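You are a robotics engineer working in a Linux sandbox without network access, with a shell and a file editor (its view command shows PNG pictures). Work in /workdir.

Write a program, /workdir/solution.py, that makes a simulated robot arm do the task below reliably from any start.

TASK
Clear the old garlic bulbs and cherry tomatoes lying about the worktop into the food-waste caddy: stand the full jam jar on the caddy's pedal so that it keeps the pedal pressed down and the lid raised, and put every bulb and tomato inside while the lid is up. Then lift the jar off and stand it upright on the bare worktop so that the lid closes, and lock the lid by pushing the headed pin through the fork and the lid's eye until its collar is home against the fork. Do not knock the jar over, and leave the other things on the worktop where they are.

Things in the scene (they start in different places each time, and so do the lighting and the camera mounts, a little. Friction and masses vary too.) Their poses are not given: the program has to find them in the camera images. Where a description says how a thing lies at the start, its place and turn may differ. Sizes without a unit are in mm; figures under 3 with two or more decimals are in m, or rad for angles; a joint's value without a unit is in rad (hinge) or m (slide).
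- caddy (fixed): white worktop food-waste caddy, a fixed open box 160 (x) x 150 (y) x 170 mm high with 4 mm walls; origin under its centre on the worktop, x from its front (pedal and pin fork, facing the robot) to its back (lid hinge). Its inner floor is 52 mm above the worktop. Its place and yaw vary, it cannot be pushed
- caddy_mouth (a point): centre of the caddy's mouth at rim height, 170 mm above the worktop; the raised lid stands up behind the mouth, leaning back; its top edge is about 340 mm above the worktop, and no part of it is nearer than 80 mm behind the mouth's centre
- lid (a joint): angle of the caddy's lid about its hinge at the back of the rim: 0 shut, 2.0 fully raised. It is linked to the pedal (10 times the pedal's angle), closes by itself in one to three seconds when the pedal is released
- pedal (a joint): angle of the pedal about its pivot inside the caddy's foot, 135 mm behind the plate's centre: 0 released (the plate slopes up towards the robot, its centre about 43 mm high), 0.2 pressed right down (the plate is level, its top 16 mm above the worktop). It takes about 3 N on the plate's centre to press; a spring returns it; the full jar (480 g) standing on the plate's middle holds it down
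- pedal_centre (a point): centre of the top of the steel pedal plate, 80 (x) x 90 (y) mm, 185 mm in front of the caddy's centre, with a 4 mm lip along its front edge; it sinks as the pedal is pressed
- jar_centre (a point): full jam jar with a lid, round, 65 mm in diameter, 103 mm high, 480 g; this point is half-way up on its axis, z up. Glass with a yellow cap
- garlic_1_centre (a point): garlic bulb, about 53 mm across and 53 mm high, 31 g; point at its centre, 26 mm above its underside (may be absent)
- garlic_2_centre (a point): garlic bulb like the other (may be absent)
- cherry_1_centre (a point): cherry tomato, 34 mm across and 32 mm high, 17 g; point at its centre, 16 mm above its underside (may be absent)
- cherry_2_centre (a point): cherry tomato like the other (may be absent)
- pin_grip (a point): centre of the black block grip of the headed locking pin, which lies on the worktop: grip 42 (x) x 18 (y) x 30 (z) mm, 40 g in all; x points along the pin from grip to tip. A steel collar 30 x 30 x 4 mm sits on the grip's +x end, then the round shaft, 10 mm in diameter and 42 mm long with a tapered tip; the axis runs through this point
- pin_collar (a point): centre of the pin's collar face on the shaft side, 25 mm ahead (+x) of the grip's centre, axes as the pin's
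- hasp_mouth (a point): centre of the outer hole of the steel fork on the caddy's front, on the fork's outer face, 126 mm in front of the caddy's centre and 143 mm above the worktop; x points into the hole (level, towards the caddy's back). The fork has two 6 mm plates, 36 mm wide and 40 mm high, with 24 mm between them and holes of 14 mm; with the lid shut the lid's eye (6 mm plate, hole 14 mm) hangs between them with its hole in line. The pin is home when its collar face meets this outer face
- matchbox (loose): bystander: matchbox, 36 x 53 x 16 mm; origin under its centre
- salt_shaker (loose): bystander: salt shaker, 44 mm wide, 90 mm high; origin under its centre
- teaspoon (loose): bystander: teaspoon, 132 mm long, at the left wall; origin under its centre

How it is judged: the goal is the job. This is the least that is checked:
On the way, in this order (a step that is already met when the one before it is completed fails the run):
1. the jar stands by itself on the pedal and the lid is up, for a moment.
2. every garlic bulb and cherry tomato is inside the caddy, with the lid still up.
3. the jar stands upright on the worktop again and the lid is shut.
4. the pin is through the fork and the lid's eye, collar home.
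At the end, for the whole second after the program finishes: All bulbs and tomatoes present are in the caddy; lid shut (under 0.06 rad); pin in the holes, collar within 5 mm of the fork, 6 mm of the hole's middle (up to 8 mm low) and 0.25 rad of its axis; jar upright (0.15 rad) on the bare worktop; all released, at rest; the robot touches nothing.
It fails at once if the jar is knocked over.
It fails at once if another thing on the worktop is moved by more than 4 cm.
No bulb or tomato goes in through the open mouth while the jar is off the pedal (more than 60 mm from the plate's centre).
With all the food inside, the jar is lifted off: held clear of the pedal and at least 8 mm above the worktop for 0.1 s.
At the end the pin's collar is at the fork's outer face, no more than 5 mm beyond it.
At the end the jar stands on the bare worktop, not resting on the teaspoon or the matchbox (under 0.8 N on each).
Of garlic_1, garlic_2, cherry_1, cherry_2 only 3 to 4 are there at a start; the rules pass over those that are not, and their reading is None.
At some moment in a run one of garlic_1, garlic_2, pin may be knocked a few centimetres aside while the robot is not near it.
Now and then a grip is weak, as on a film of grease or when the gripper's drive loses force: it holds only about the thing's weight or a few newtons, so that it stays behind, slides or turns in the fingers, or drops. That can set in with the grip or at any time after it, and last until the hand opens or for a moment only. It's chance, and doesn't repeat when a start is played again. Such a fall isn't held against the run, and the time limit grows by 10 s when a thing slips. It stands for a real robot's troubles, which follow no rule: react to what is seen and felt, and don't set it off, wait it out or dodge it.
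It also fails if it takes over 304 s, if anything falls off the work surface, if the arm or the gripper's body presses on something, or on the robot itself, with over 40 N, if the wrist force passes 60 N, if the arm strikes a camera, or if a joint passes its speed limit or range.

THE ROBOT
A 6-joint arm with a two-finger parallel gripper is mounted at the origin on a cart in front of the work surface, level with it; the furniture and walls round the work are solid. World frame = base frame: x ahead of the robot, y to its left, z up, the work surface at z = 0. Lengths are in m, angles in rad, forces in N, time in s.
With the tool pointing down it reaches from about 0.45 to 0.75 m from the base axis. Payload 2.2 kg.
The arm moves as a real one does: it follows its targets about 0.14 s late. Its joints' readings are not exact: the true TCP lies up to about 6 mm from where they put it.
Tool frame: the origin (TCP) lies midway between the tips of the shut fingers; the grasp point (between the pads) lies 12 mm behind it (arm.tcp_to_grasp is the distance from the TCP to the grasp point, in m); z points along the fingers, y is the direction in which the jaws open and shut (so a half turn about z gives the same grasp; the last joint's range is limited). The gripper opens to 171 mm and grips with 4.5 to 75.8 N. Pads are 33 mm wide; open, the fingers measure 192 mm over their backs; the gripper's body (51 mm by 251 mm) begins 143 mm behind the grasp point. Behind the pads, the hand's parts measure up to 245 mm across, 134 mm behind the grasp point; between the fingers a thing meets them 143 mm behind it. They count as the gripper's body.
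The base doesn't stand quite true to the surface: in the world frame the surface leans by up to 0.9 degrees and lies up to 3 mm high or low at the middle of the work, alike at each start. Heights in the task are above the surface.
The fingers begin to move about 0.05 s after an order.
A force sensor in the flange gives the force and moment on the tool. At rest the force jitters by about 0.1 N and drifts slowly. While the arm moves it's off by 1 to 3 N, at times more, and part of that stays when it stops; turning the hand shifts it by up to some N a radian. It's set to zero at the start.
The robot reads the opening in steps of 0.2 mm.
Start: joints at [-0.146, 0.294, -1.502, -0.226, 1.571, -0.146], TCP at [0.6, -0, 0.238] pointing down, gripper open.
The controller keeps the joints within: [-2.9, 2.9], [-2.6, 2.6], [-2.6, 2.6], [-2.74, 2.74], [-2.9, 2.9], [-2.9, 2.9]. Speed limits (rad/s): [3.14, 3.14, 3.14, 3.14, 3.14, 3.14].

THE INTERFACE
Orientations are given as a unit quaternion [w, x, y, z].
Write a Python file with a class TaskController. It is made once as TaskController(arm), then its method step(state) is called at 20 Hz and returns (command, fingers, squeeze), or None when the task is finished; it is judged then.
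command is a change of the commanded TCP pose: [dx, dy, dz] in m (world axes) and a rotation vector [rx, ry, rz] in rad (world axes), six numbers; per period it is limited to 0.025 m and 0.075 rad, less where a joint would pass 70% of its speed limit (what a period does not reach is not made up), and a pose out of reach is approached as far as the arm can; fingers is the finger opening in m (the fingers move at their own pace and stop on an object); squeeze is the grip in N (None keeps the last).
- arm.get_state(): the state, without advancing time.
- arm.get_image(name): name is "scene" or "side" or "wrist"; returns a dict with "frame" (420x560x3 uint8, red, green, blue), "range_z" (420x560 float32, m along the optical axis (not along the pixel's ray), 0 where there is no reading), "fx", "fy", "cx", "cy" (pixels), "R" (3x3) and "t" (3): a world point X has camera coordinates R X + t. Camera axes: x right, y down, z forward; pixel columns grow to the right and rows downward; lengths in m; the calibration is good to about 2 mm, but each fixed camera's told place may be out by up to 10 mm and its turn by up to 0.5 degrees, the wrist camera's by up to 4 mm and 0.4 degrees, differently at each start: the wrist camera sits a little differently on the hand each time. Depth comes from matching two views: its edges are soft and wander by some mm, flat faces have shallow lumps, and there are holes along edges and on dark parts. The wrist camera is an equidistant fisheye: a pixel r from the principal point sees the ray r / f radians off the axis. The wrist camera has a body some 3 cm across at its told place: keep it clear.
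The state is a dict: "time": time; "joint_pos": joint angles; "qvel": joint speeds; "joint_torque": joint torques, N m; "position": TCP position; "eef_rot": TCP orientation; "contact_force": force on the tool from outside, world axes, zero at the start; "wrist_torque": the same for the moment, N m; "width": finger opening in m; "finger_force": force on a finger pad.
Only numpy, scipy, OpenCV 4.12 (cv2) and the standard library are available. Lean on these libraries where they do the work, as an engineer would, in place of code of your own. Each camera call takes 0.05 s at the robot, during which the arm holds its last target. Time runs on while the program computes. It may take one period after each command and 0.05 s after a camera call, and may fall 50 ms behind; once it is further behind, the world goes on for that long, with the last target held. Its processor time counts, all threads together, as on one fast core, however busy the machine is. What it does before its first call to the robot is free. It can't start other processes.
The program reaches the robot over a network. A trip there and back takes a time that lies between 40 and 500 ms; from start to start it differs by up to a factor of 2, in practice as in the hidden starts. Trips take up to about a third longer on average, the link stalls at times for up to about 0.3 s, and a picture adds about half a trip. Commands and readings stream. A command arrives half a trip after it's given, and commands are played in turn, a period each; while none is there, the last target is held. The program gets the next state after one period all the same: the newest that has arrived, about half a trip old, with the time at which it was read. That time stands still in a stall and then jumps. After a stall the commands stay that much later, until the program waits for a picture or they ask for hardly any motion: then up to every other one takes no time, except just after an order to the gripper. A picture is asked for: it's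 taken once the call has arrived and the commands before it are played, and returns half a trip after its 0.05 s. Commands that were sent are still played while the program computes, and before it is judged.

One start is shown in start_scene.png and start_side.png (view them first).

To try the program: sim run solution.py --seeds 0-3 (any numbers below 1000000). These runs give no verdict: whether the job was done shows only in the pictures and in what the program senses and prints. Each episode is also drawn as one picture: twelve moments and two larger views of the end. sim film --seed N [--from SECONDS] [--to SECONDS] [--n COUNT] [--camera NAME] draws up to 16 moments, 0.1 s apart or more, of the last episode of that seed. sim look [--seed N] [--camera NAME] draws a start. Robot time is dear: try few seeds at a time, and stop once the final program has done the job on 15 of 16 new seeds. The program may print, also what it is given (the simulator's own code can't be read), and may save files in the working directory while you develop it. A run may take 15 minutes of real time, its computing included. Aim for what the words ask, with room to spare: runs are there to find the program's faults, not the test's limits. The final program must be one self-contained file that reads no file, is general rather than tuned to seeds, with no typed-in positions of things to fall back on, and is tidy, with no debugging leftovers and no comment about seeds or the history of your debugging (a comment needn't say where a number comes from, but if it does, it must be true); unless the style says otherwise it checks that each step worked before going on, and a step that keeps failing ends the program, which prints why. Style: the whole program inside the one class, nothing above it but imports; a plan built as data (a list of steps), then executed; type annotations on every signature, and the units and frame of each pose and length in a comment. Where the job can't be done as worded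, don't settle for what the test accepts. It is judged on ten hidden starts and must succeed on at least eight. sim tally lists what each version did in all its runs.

View /workdir/start_scene.png

View /workdir/start_side.png

```bash
cd /workdir; ls -la; sim --help; sim run --help; sim look --help; sim film --help; nproc; python3 -c "import sys,cv2,scipy,numpy;print(sys.version,cv2.__version__,scipy.__version__,numpy.__version__)"; python3 -c "import matplotlib"
```

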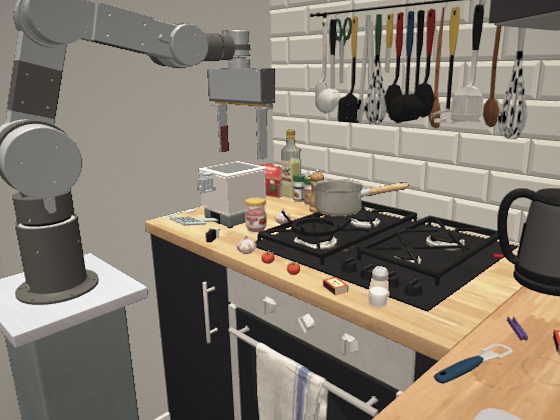

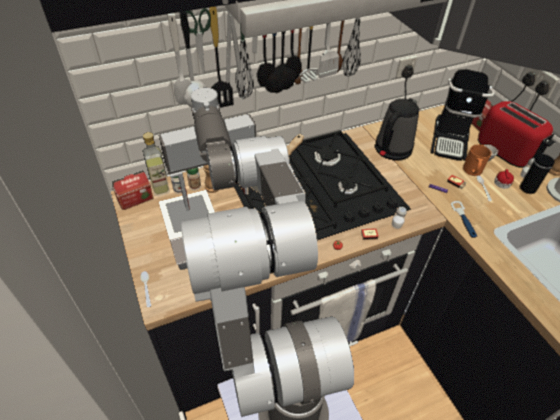

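```text
total 716
drwxr-xr-x  3 agent agent   4096 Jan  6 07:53 .
drwxr-xr-x 23 root  root    4096 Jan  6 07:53 ..
drwxr-xr-x  2 agent agent   4096 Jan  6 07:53 pics
-rw-r--r--  1 agent agent 328873 Jan  1  1970 start_scene.png
-rw-r--r--  1 agent agent 385191 Jan  1  1970 start_side.png
usage: sim [-h] {run,look,film,tally} ...

positional arguments:
  {run,look,film,tally}

options:
  -h, --help            show this help message and exit
usage: sim run [-h] [--seeds SEEDS] [--film] program

positional arguments:
  program

options:
  -h, --help     show this help message and exit
  --seeds SEEDS
  --film
usage: sim look [-h] [--seed SEED] [--camera CAMERA]

options:
  -h, --help       show this help message and exit
  --seed SEED
  --camera CAMERA
usage: sim film [-h] [--seed SEED] [--from START] [--to STOP] [--n N]
                [--camera CAMERA]

options:
  -h, --help       show this help message and exit
  --seed SEED
  --from START
  --to STOP
  --n N
  --camera CAMERA
4
3.13.15 (main, Aug  5 2026, 12:25:43) [GCC 15.3.0] 4.12.0 1.16.1 2.3.5
Traceback (most recent call last):
  File "<string>", line 1, in <module>
    import matplotlib
ModuleNotFoundError: No module named 'matplotlib'
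```

```bash
cd /workdir; sim look --seed 1 --camera wrist; sim look --seed 1; sim look --seed 2 --camera scene; ls pics; sim tally
```

```text
picture: /workdir/pics/look_1.png
picture: /workdir/pics/look_2.png
picture: /workdir/pics/look_3.png
look_1.png
look_2.png
look_3.png
no runs yet
```

View /workdir/pics/look_1.png

View /workdir/pics/look_2.png

View /workdir/pics/look_3.png

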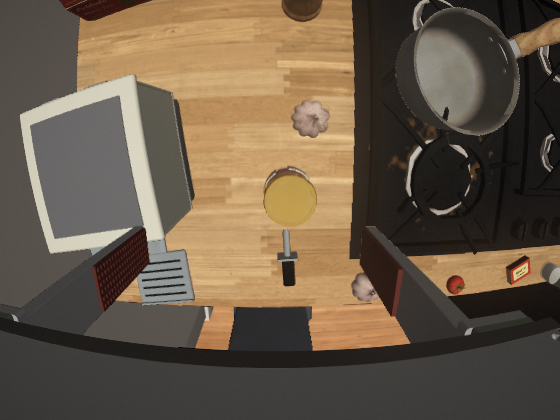

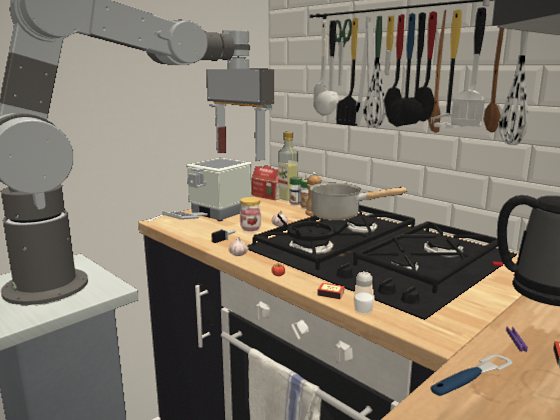

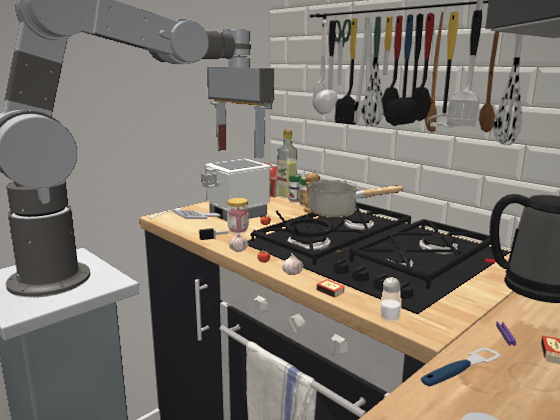

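```bash
cd /workdir; for s in 2 3 4 5 6 7 8 9 10 11 12 13; do sim look --seed $s --camera wrist; done >/dev/null; python3 -c "
import cv2,numpy as np
im=[cv2.imread(f'pics/look_{i}.png')[:340] for i in range(4,16)]
cv2.imwrite('m.png',np.vstack([np.hstack(im[i*3:i*3+3]) for i in range(4)]))"
mkdir -p dev data; cat > dev/probe.py <<'E'
import numpy as np, pickle, time
from scipy.spatial.transform import Rotation as Ro
class TaskController:
    def __init__(s, arm):
        s.arm=arm; s.g=s.run(); s.log=[]
        print([a for a in dir(arm) if not a.startswith('_')], arm.tcp_to_grasp)
    def step(s, st):
        s.st=st; s.log.append(st)
        return next(s.g,None)
    def mv(s,p):
        d=np.array(p)-s.p; n=int(np.linalg.norm(d)/0.01)+1
        for i in range(n): yield (list(d/n)+[0,0,0],0.171,None)
        s.p=np.array(p)
        for i in range(14): yield ([0]*6,0.171,None)
    def run(s):
        print(s.st)
        s.p=np.array(s.st['position']); D=[]
        for c in ('scene','side','wrist'):
            D.append((c,s.arm.get_image(c),s.arm.get_state()))
        for p in [(0.55,0,0.30),(0.5,0.17,0.30),(0.45,0.17,0.24),(0.5,-0.2,0.25)]:
            yield from s.mv(p)
            D.append(('wrist',s.arm.get_image('wrist'),s.arm.get_state()))
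        for c in ('scene','side'):
            D.append((c,s.arm.get_image(c),s.arm.get_state()))
        pickle.dump((D,s.log),open('data/probe_%d.pkl'%(time.time()*1000%1e8),'wb'))
E
sim run dev/probe.py --seeds 1; ls data
```

View /workdir/m.png

```text
seed 1: ran (9.63 s)
  peaks (forces smoothed over 0.04 s; joint_speed as a share of its limit): {'wrist_N': 3.41, 'joint_speed': 0.27}
  printed:
    ['PlanningError', 'get_image', 'get_state', 'tcp_to_grasp'] 0.0115
    {'time': 0.0, 'joint_pos': array([-0.14622484,  0.30219624, -1.50239938, -0.22031475,  1.57099705,
           -0.14629619]), 'qvel': array([-0.0032479 ,  0.00065152, -0.00199323, -0.00025187,  0.0015626 ,
            0.0023724 ]), 'joint_torque': array([-1.93616753e-01, -4.38298655e+01,  3.03514705e+01, -6.28460234e+00,
           -3.81149432e-02,  2.26595475e-02]), 'position': array([5.97595200e-01, 4.46312376e-04, 2.32548238e-01]), 'eef_rot': array([-1.08189503e-03,  9.99977265e-01,  3.49988492e-05, -6.65560673e-03]), 'contact_force': array([0., 0., 0.]), 'wrist_torque': array([0.00948289, 0.00632156, 0.00357326]), 'finger_force': 0.0, 'width': 0.171308}
seed 1 drawn, picture: /workdir/pics/film_1_1.png
1 run
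probe_22197784.pkl
```

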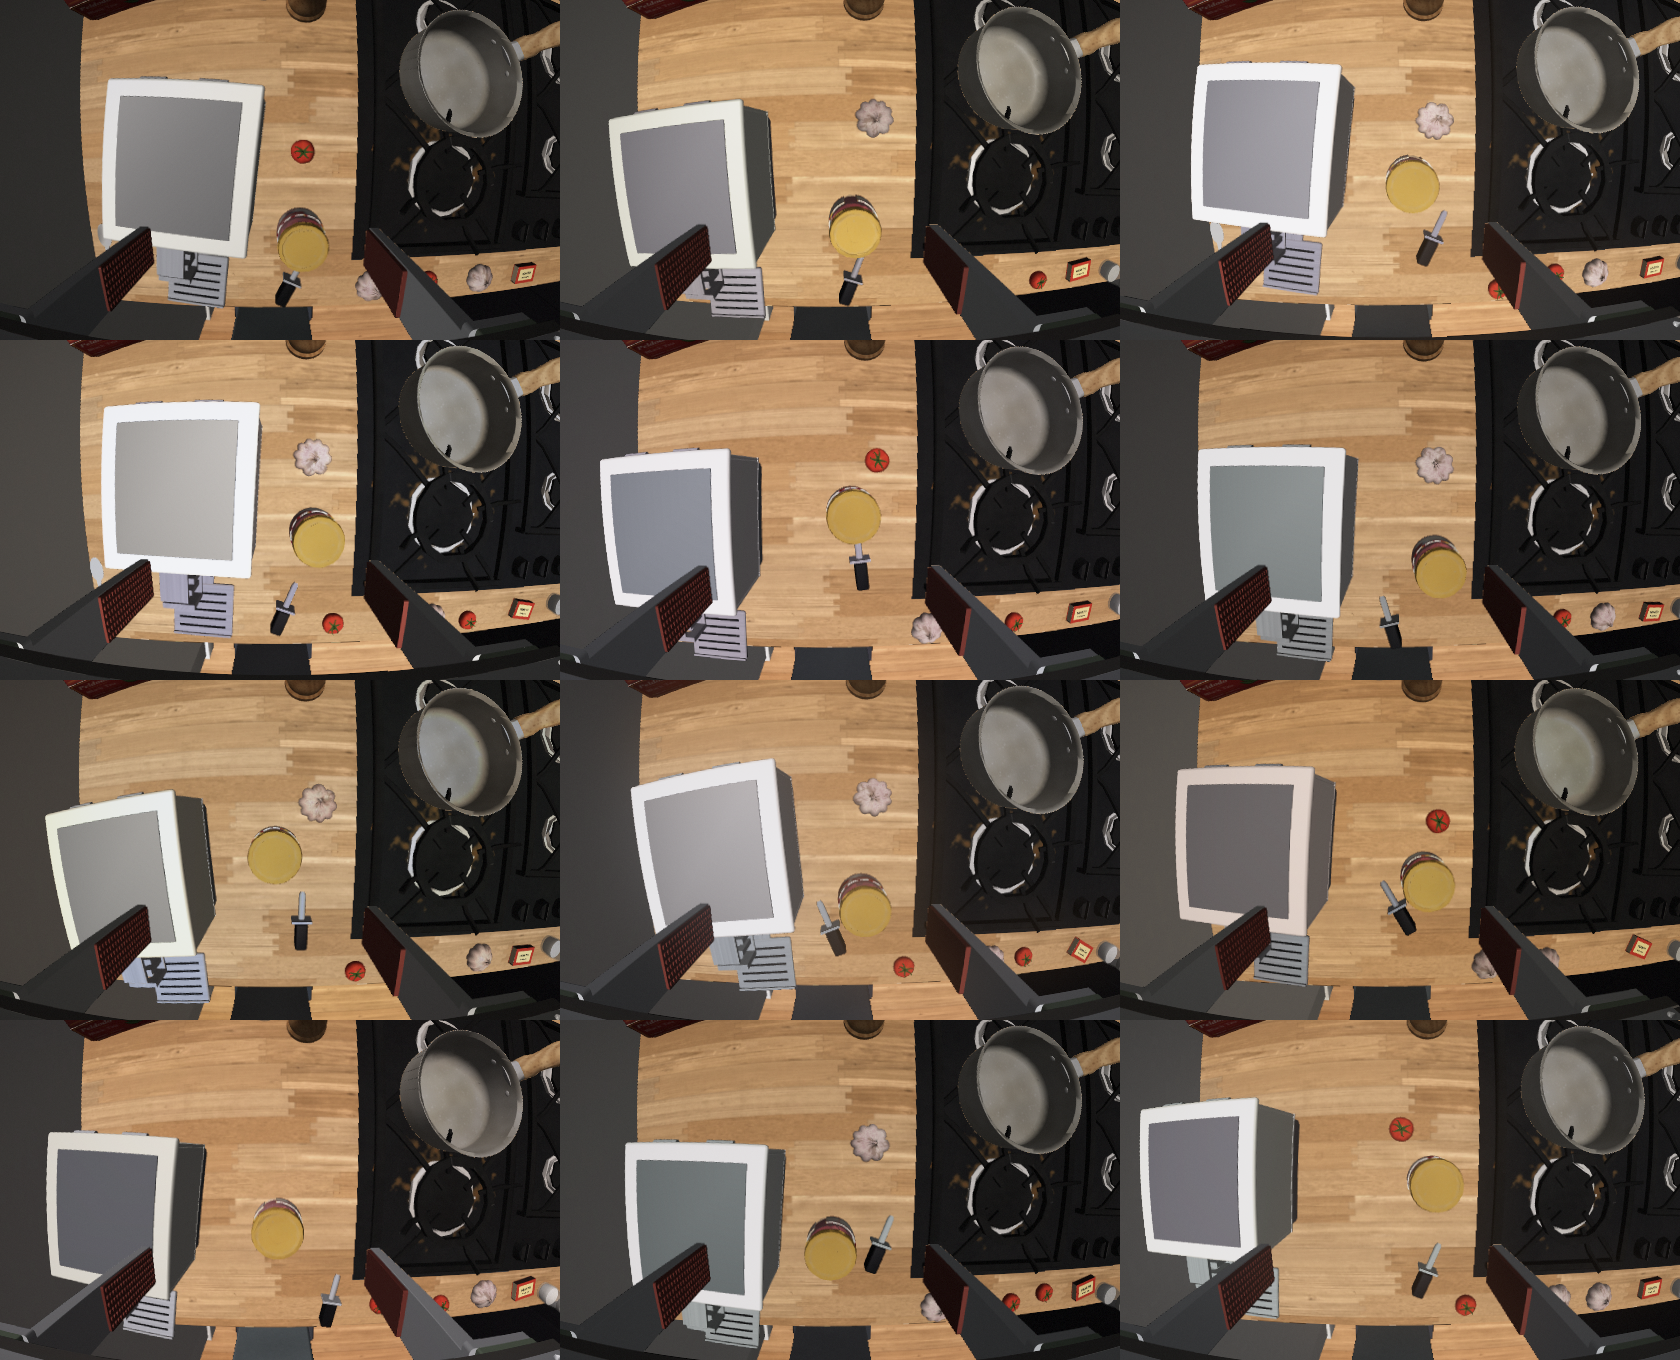

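```bash
cd /workdir; cat > dev/u.py <<'E'
import numpy as np,cv2,pickle,glob
from scipy.spatial.transform import Rotation as Ro
np.set_printoptions(precision=4,suppress=True,linewidth=170)
def cloud(im,fish):
    v,u=np.mgrid[:420,:560]; x=(u-im['cx'])/im['fx']; y=(v-im['cy'])/im['fy']
    if fish:
        r=np.hypot(x,y)+1e-9; k=np.tan(np.minimum(r,1.5))/r; x=x*k;y=y*k
    z=im['range_z']; P=np.stack([x*z,y*z,z],-1)
    return (P-im['t'])@im['R'], z>0
def top(Ps,Cs,x0=.3,x1=1.0,y0=-.5,y1=.45,res=.001,zmax=.22):
    H=int((x1-x0)/res);W=int((y1-y0)/res); img=np.zeros((H,W,3),np.uint8); h=np.full((H,W),-.05)
    P=np.vstack(Ps);C=np.vstack(Cs); m=(P[:,2]<zmax)&(P[:,2]>-.05);P=P[m];C=C[m]; o=np.argsort(P[:,2]);P=P[o];C=C[o]
    r=((x1-P[:,0])/res).astype(int);c=((y1-P[:,1])/res).astype(int);m=(r>=0)&(r<H)&(c>=0)&(c<W)
    img[r[m],c[m]]=C[m][:,::-1];h[r[m],c[m]]=P[m,2]
    return img,h
def rot(q): return Ro.from_quat(np.roll(q,-1))
E
cat > dev/a.py <<'E'
from u import *
D,log=pickle.load(open(glob.glob('data/probe*')[0],'rb'))
ims=[];Ps=[];Cs=[]
for c,im,st in D:
    pos=-im['R'].T@im['t']; Rt=rot(st['eef_rot']).as_matrix()
    print(c,st['time'],im['fx'],im['fy'],im['cx'],im['cy'],pos,st['position'],st['joint_pos'],st['contact_force'], list(im.keys()))
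    if c=='wrist':
        print(Rt.T@(pos-st['position']),'\n',Rt.T@im['R'].T)
        ims.append(np.hstack([im['frame'][...,::-1],cv2.applyColorMap(np.clip(im['range_z']*500,0,255).astype(np.uint8),cv2.COLORMAP_TURBO)]))
        P,m=cloud(im,1);Ps.append(P[m]);Cs.append(im['frame'][m])
cv2.imwrite('a.png',np.vstack(ims[1:]))
img,h=top(Ps,Cs)
cv2.imwrite('b.png',np.vstack([img,cv2.applyColorMap(np.clip((h+.01)*2000,0,255).astype(np.uint8),cv2.COLORMAP_TURBO)]))
for s in log[:45]: print(round(s['time'],3),s['position'],rot(s['eef_rot']).as_euler('xyz'),s['contact_force'])
E
python3 dev/a.py
```

View /workdir/a.png

View /workdir/b.png

View /workdir/pics/film_1_1.png

```text
scene 0.1583 481.31680990209765 481.31680990209765 279.77911072533624 203.75963854760406 [-0.3344 -1.1297  0.4839] [0.5976 0.0004 0.2326] [-0.1462  0.3022 -1.5023 -0.2203  1.571  -0.1463] [0.0255 0.2723 0.0509] ['frame', 'range_z', 'fx', 'fy', 'cx', 'cy', 'R', 't']
side 0.3667 449.9767788509575 449.9767788509575 274.6349874366518 212.63712909460764 [-0.3382  0.2343  1.221 ] [0.5976 0.0004 0.2326] [-0.1463  0.3022 -1.5023 -0.2203  1.571  -0.1463] [ 0.3323 -0.0588 -0.0057] ['frame', 'range_z', 'fx', 'fy', 'cx', 'cy', 'R', 't']
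wrist 0.575 325.19226210127806 325.19226210127806 277.5323461320266 210.89370806070147 [ 0.6833 -0.0168  0.4697] [0.5976 0.0004 0.2326] [-0.1462  0.3022 -1.5023 -0.2203  1.571  -0.1463] [ 0.0569 -0.0141  0.3069] ['frame', 'range_z', 'fx', 'fy', 'cx', 'cy', 'R', 't']
[ 0.0825  0.0167 -0.2383] 
 [[ 0.0015 -0.9719 -0.2355]
 [ 1.      0.0015  0.0001]
 [ 0.0002 -0.2355  0.9719]]
wrist 1.9417 325.19226210127806 325.19226210127806 277.5323461320266 210.89370806070147 [ 0.6352 -0.0172  0.5428] [ 0.5522 -0.0004  0.3054] [-0.1598  0.1152 -1.4854 -0.0285  1.5709 -0.1598] [0.4737 0.0838 0.1489] ['frame', 'range_z', 'fx', 'fy', 'cx', 'cy', 'R', 't']
[ 0.0826  0.0168 -0.2375] 
 [[ 0.0015 -0.9715 -0.2369]
 [ 1.      0.0015 -0.0001]
 [ 0.0005 -0.2369  0.9715]]
wrist 3.75 325.19226210127806 325.19226210127806 277.5323461320266 210.89370806070147 [0.585  0.1525 0.5442] [0.5025 0.1693 0.3059] [ 0.1593  0.043  -1.563  -0.0351  1.5707  0.1598] [ 0.4036  0.3771 -0.1608] ['frame', 'range_z', 'fx', 'fy', 'cx', 'cy', 'R', 't']
[ 0.0825  0.0168 -0.2383] 
 [[ 0.0015 -0.9719 -0.2355]
 [ 1.      0.0015  0.0001]
 [ 0.0002 -0.2355  0.9719]]
wrist 5.0583 325.19226210127806 325.19226210127806 277.5323461320266 210.89370806070147 [0.5351 0.1528 0.4843] [0.4526 0.1695 0.246 ] [ 0.1765 -0.0824 -1.8968 -0.2437  1.5707  0.1765] [0.2473 0.2674 0.6807] ['frame', 'range_z', 'fx', 'fy', 'cx', 'cy', 'R', 't']
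[ 0.0826  0.0168 -0.2383] 
 [[ 0.0014 -0.9719 -0.2355]
 [ 1.      0.0015  0.0001]
 [ 0.0002 -0.2355  0.9719]]
wrist 7.8667 325.19226210127806 325.19226210127806 277.5323461320266 210.89370806070147 [ 0.5849 -0.2167  0.4946] [ 0.5025 -0.2003  0.2563] [-0.5416  0.0957 -1.6811 -0.2066  1.5708 -0.542 ] [-0.0048  0.2293  0.3865] ['frame', 'range_z', 'fx', 'fy', 'cx', 'cy', 'R', 't']
[ 0.0826  0.0166 -0.2383] 
 [[ 0.0017 -0.9719 -0.2354]
 [ 1.      0.0018  0.0002]
 [ 0.0002 -0.2354  0.9719]]
scene 8.075 481.31680990209765 481.31680990209765 279.77911072533624 203.75963854760406 [-0.3344 -1.1297  0.4839] [ 0.5024 -0.2004  0.256 ] [-0.5419  0.0962 -1.681  -0.2066  1.5708 -0.542 ] [0.1457 0.2111 0.3572] ['frame', 'range_z', 'fx', 'fy', 'cx', 'cy', 'R', 't']
side 8.2833 449.9767788509575 449.9767788509575 274.6349874366518 212.63712909460764 [-0.3382  0.2343  1.221 ] [ 0.5024 -0.2005  0.2559] [-0.542   0.0964 -1.681  -0.2066  1.5708 -0.542 ] [0.0936 0.3451 0.2564] ['frame', 'range_z', 'fx', 'fy', 'cx', 'cy', 'R', 't']
0.0 [0.5976 0.0004 0.2325] [-3.1394  0.0133  0.0001] [0. 0. 0.]
0.625 [0.5976 0.0004 0.2326] [-3.1394  0.0132  0.0001] [ 0.2942  0.2894 -0.1712]
0.675 [0.5976 0.0004 0.2326] [-3.1395  0.0132  0.0001] [-0.2567  0.0962 -0.0616]
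0.725 [0.5976 0.0004 0.2326] [-3.1394  0.0133  0.0001] [-0.0126 -0.0299 -0.4795]
0.775 [0.5968 0.0005 0.2326] [-3.1391  0.0147 -0.0001] [ 2.148   0.5074 -1.6491]
0.825 [0.5932 0.0005 0.2344] [-3.1386  0.0193 -0.0002] [ 0.9079  0.1568 -4.3881]
0.875 [0.5894 0.0005 0.2413] [-3.1388  0.0173  0.    ] [-0.0521  0.0692 -2.9109]
0.925 [0.5864 0.0004 0.2516] [-3.1399  0.0098  0.0002] [-0.0364  0.5972 -0.076 ]
0.975 [0.5822 0.0003 0.2609] [-3.1406  0.0054  0.0004] [ 1.0591 -0.1369  0.736 ]
1.025 [0.5767 0.0003 0.2685] [-3.1406  0.0053  0.0004] [-0.2917 -0.0477 -0.083 ]
1.075 [0.5712 0.0003 0.2757] [-3.1405  0.0059  0.0004] [-0.4342  0.8019 -0.0679]
1.125 [0.5659 0.0002 0.2832] [-3.1405  0.0059  0.0003] [ 0.1805  0.2843 -0.6692]
1.175 [0.5607 0.0002 0.2909] [-3.1405  0.0056  0.0003] [-0.8679  0.3776 -1.2443]
1.225 [0.5564 0.     0.2986] [-3.1411  0.0031  0.0003] [-2.2816 -0.0663  0.5181]
1.275 [0.5551 0.     0.305 ] [ 3.1413 -0.0034  0.0006] [-0.6619  0.865   3.3308]
1.325 [ 0.5544 -0.0001  0.3073] [ 3.1409 -0.0054  0.0005] [-0.3414  0.7753  2.9779]
1.375 [ 0.553  -0.0002  0.306 ] [ 3.1416 -0.001   0.0003] [0.0386 0.5191 0.7838]
1.425 [ 0.5519 -0.0002  0.3043] [-3.1408  0.0037  0.    ] [ 0.6151  0.3526 -1.4202]
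1.475 [ 0.5519 -0.0002  0.3043] [-3.1408  0.0037 -0.    ] [ 0.5716  0.3954 -0.016 ]
1.525 [ 0.5521 -0.0003  0.3048] [-3.141   0.0027  0.    ] [0.3766 0.0128 0.7508]
1.575 [ 0.552  -0.0003  0.3046] [-3.1409  0.0031  0.    ] [0.4367 0.4093 0.0297]
1.625 [ 0.5518 -0.0003  0.3043] [-3.1408  0.0039 -0.    ] [ 0.0819  0.1962 -0.313 ]
1.675 [ 0.5519 -0.0003  0.3045] [-3.1409  0.0033 -0.    ] [-0.0962  0.2465 -0.165 ]
1.725 [ 0.552  -0.0003  0.3047] [-3.1409  0.0028  0.    ] [0.2347 0.029  0.3276]
1.992 [ 0.5522 -0.0004  0.3055] [-3.1414  0.0011 -0.    ] [ 0.0612  0.2331 -0.0009]
2.042 [ 0.5522 -0.0004  0.3056] [-3.1414  0.0009  0.    ] [0.0606 0.3513 0.1371]
2.092 [ 0.5523 -0.0004  0.3056] [-3.1414  0.0007  0.    ] [ 0.1385  0.092  -0.1218]
2.142 [ 0.5522 -0.0003  0.3057] [ 3.1408  0.0005 -0.0014] [ 0.795  -1.5492  0.1222]
2.192 [0.551  0.0032 0.3057] [ 3.1395  0.0007 -0.0043] [ 1.4944 -2.6831 -0.4664]
2.242 [0.5487 0.0116 0.3056] [ 3.1407  0.0009 -0.0028] [ 1.8628  0.0225 -0.5295]
2.292 [0.546  0.021  0.3058] [ 3.1413  0.0005 -0.0015] [1.2844 0.3586 0.5556]
2.342 [0.5433 0.0306 0.3062] [ 3.1413 -0.0003 -0.0003] [0.0406 0.5777 0.2321]
2.392 [0.5406 0.0402 0.3066] [ 3.1413 -0.0011  0.0005] [0.6447 0.4787 0.8799]
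2.442 [0.5379 0.0497 0.3068] [ 3.1413 -0.0015  0.0008] [-0.4556 -0.2491  0.2183]
2.492 [0.5351 0.0592 0.3068] [ 3.1413 -0.0015  0.0011] [ 0.3687  0.7358 -0.052 ]
2.542 [0.5322 0.0686 0.3068] [ 3.1414 -0.0015  0.0012] [-0.0712  0.5513  0.0692]
2.592 [0.5294 0.0781 0.3068] [ 3.1414 -0.0015  0.0013] [ 0.2999  0.9781 -0.201 ]
2.642 [0.5267 0.0876 0.3068] [ 3.1414 -0.0016  0.0013] [0.6956 0.2581 0.6347]
2.692 [0.5239 0.097  0.3068] [ 3.1415 -0.0016  0.0013] [ 0.2045 -0.3532  0.4946]
2.742 [0.5211 0.1064 0.3068] [ 3.1415 -0.0016  0.0013] [-0.2013 -0.7679  1.0707]
2.792 [0.5183 0.1159 0.3069] [ 3.1415 -0.0017  0.0013] [-0.0371  0.1502  0.8974]
2.842 [0.5155 0.1253 0.3069] [ 3.1415 -0.0017  0.0013] [ 0.4699 -0.2582  0.2047]
2.892 [0.5127 0.1347 0.3069] [ 3.1416 -0.0017  0.0013] [-0.3982  0.3148  0.3374]
2.942 [0.5099 0.1442 0.3069] [ 3.1416 -0.0017  0.0013] [-0.7289 -0.3234  0.5998]
2.992 [0.5071 0.1536 0.3069] [-3.1416 -0.0017  0.0014] [-0.493  -0.2957 -0.2494]
```

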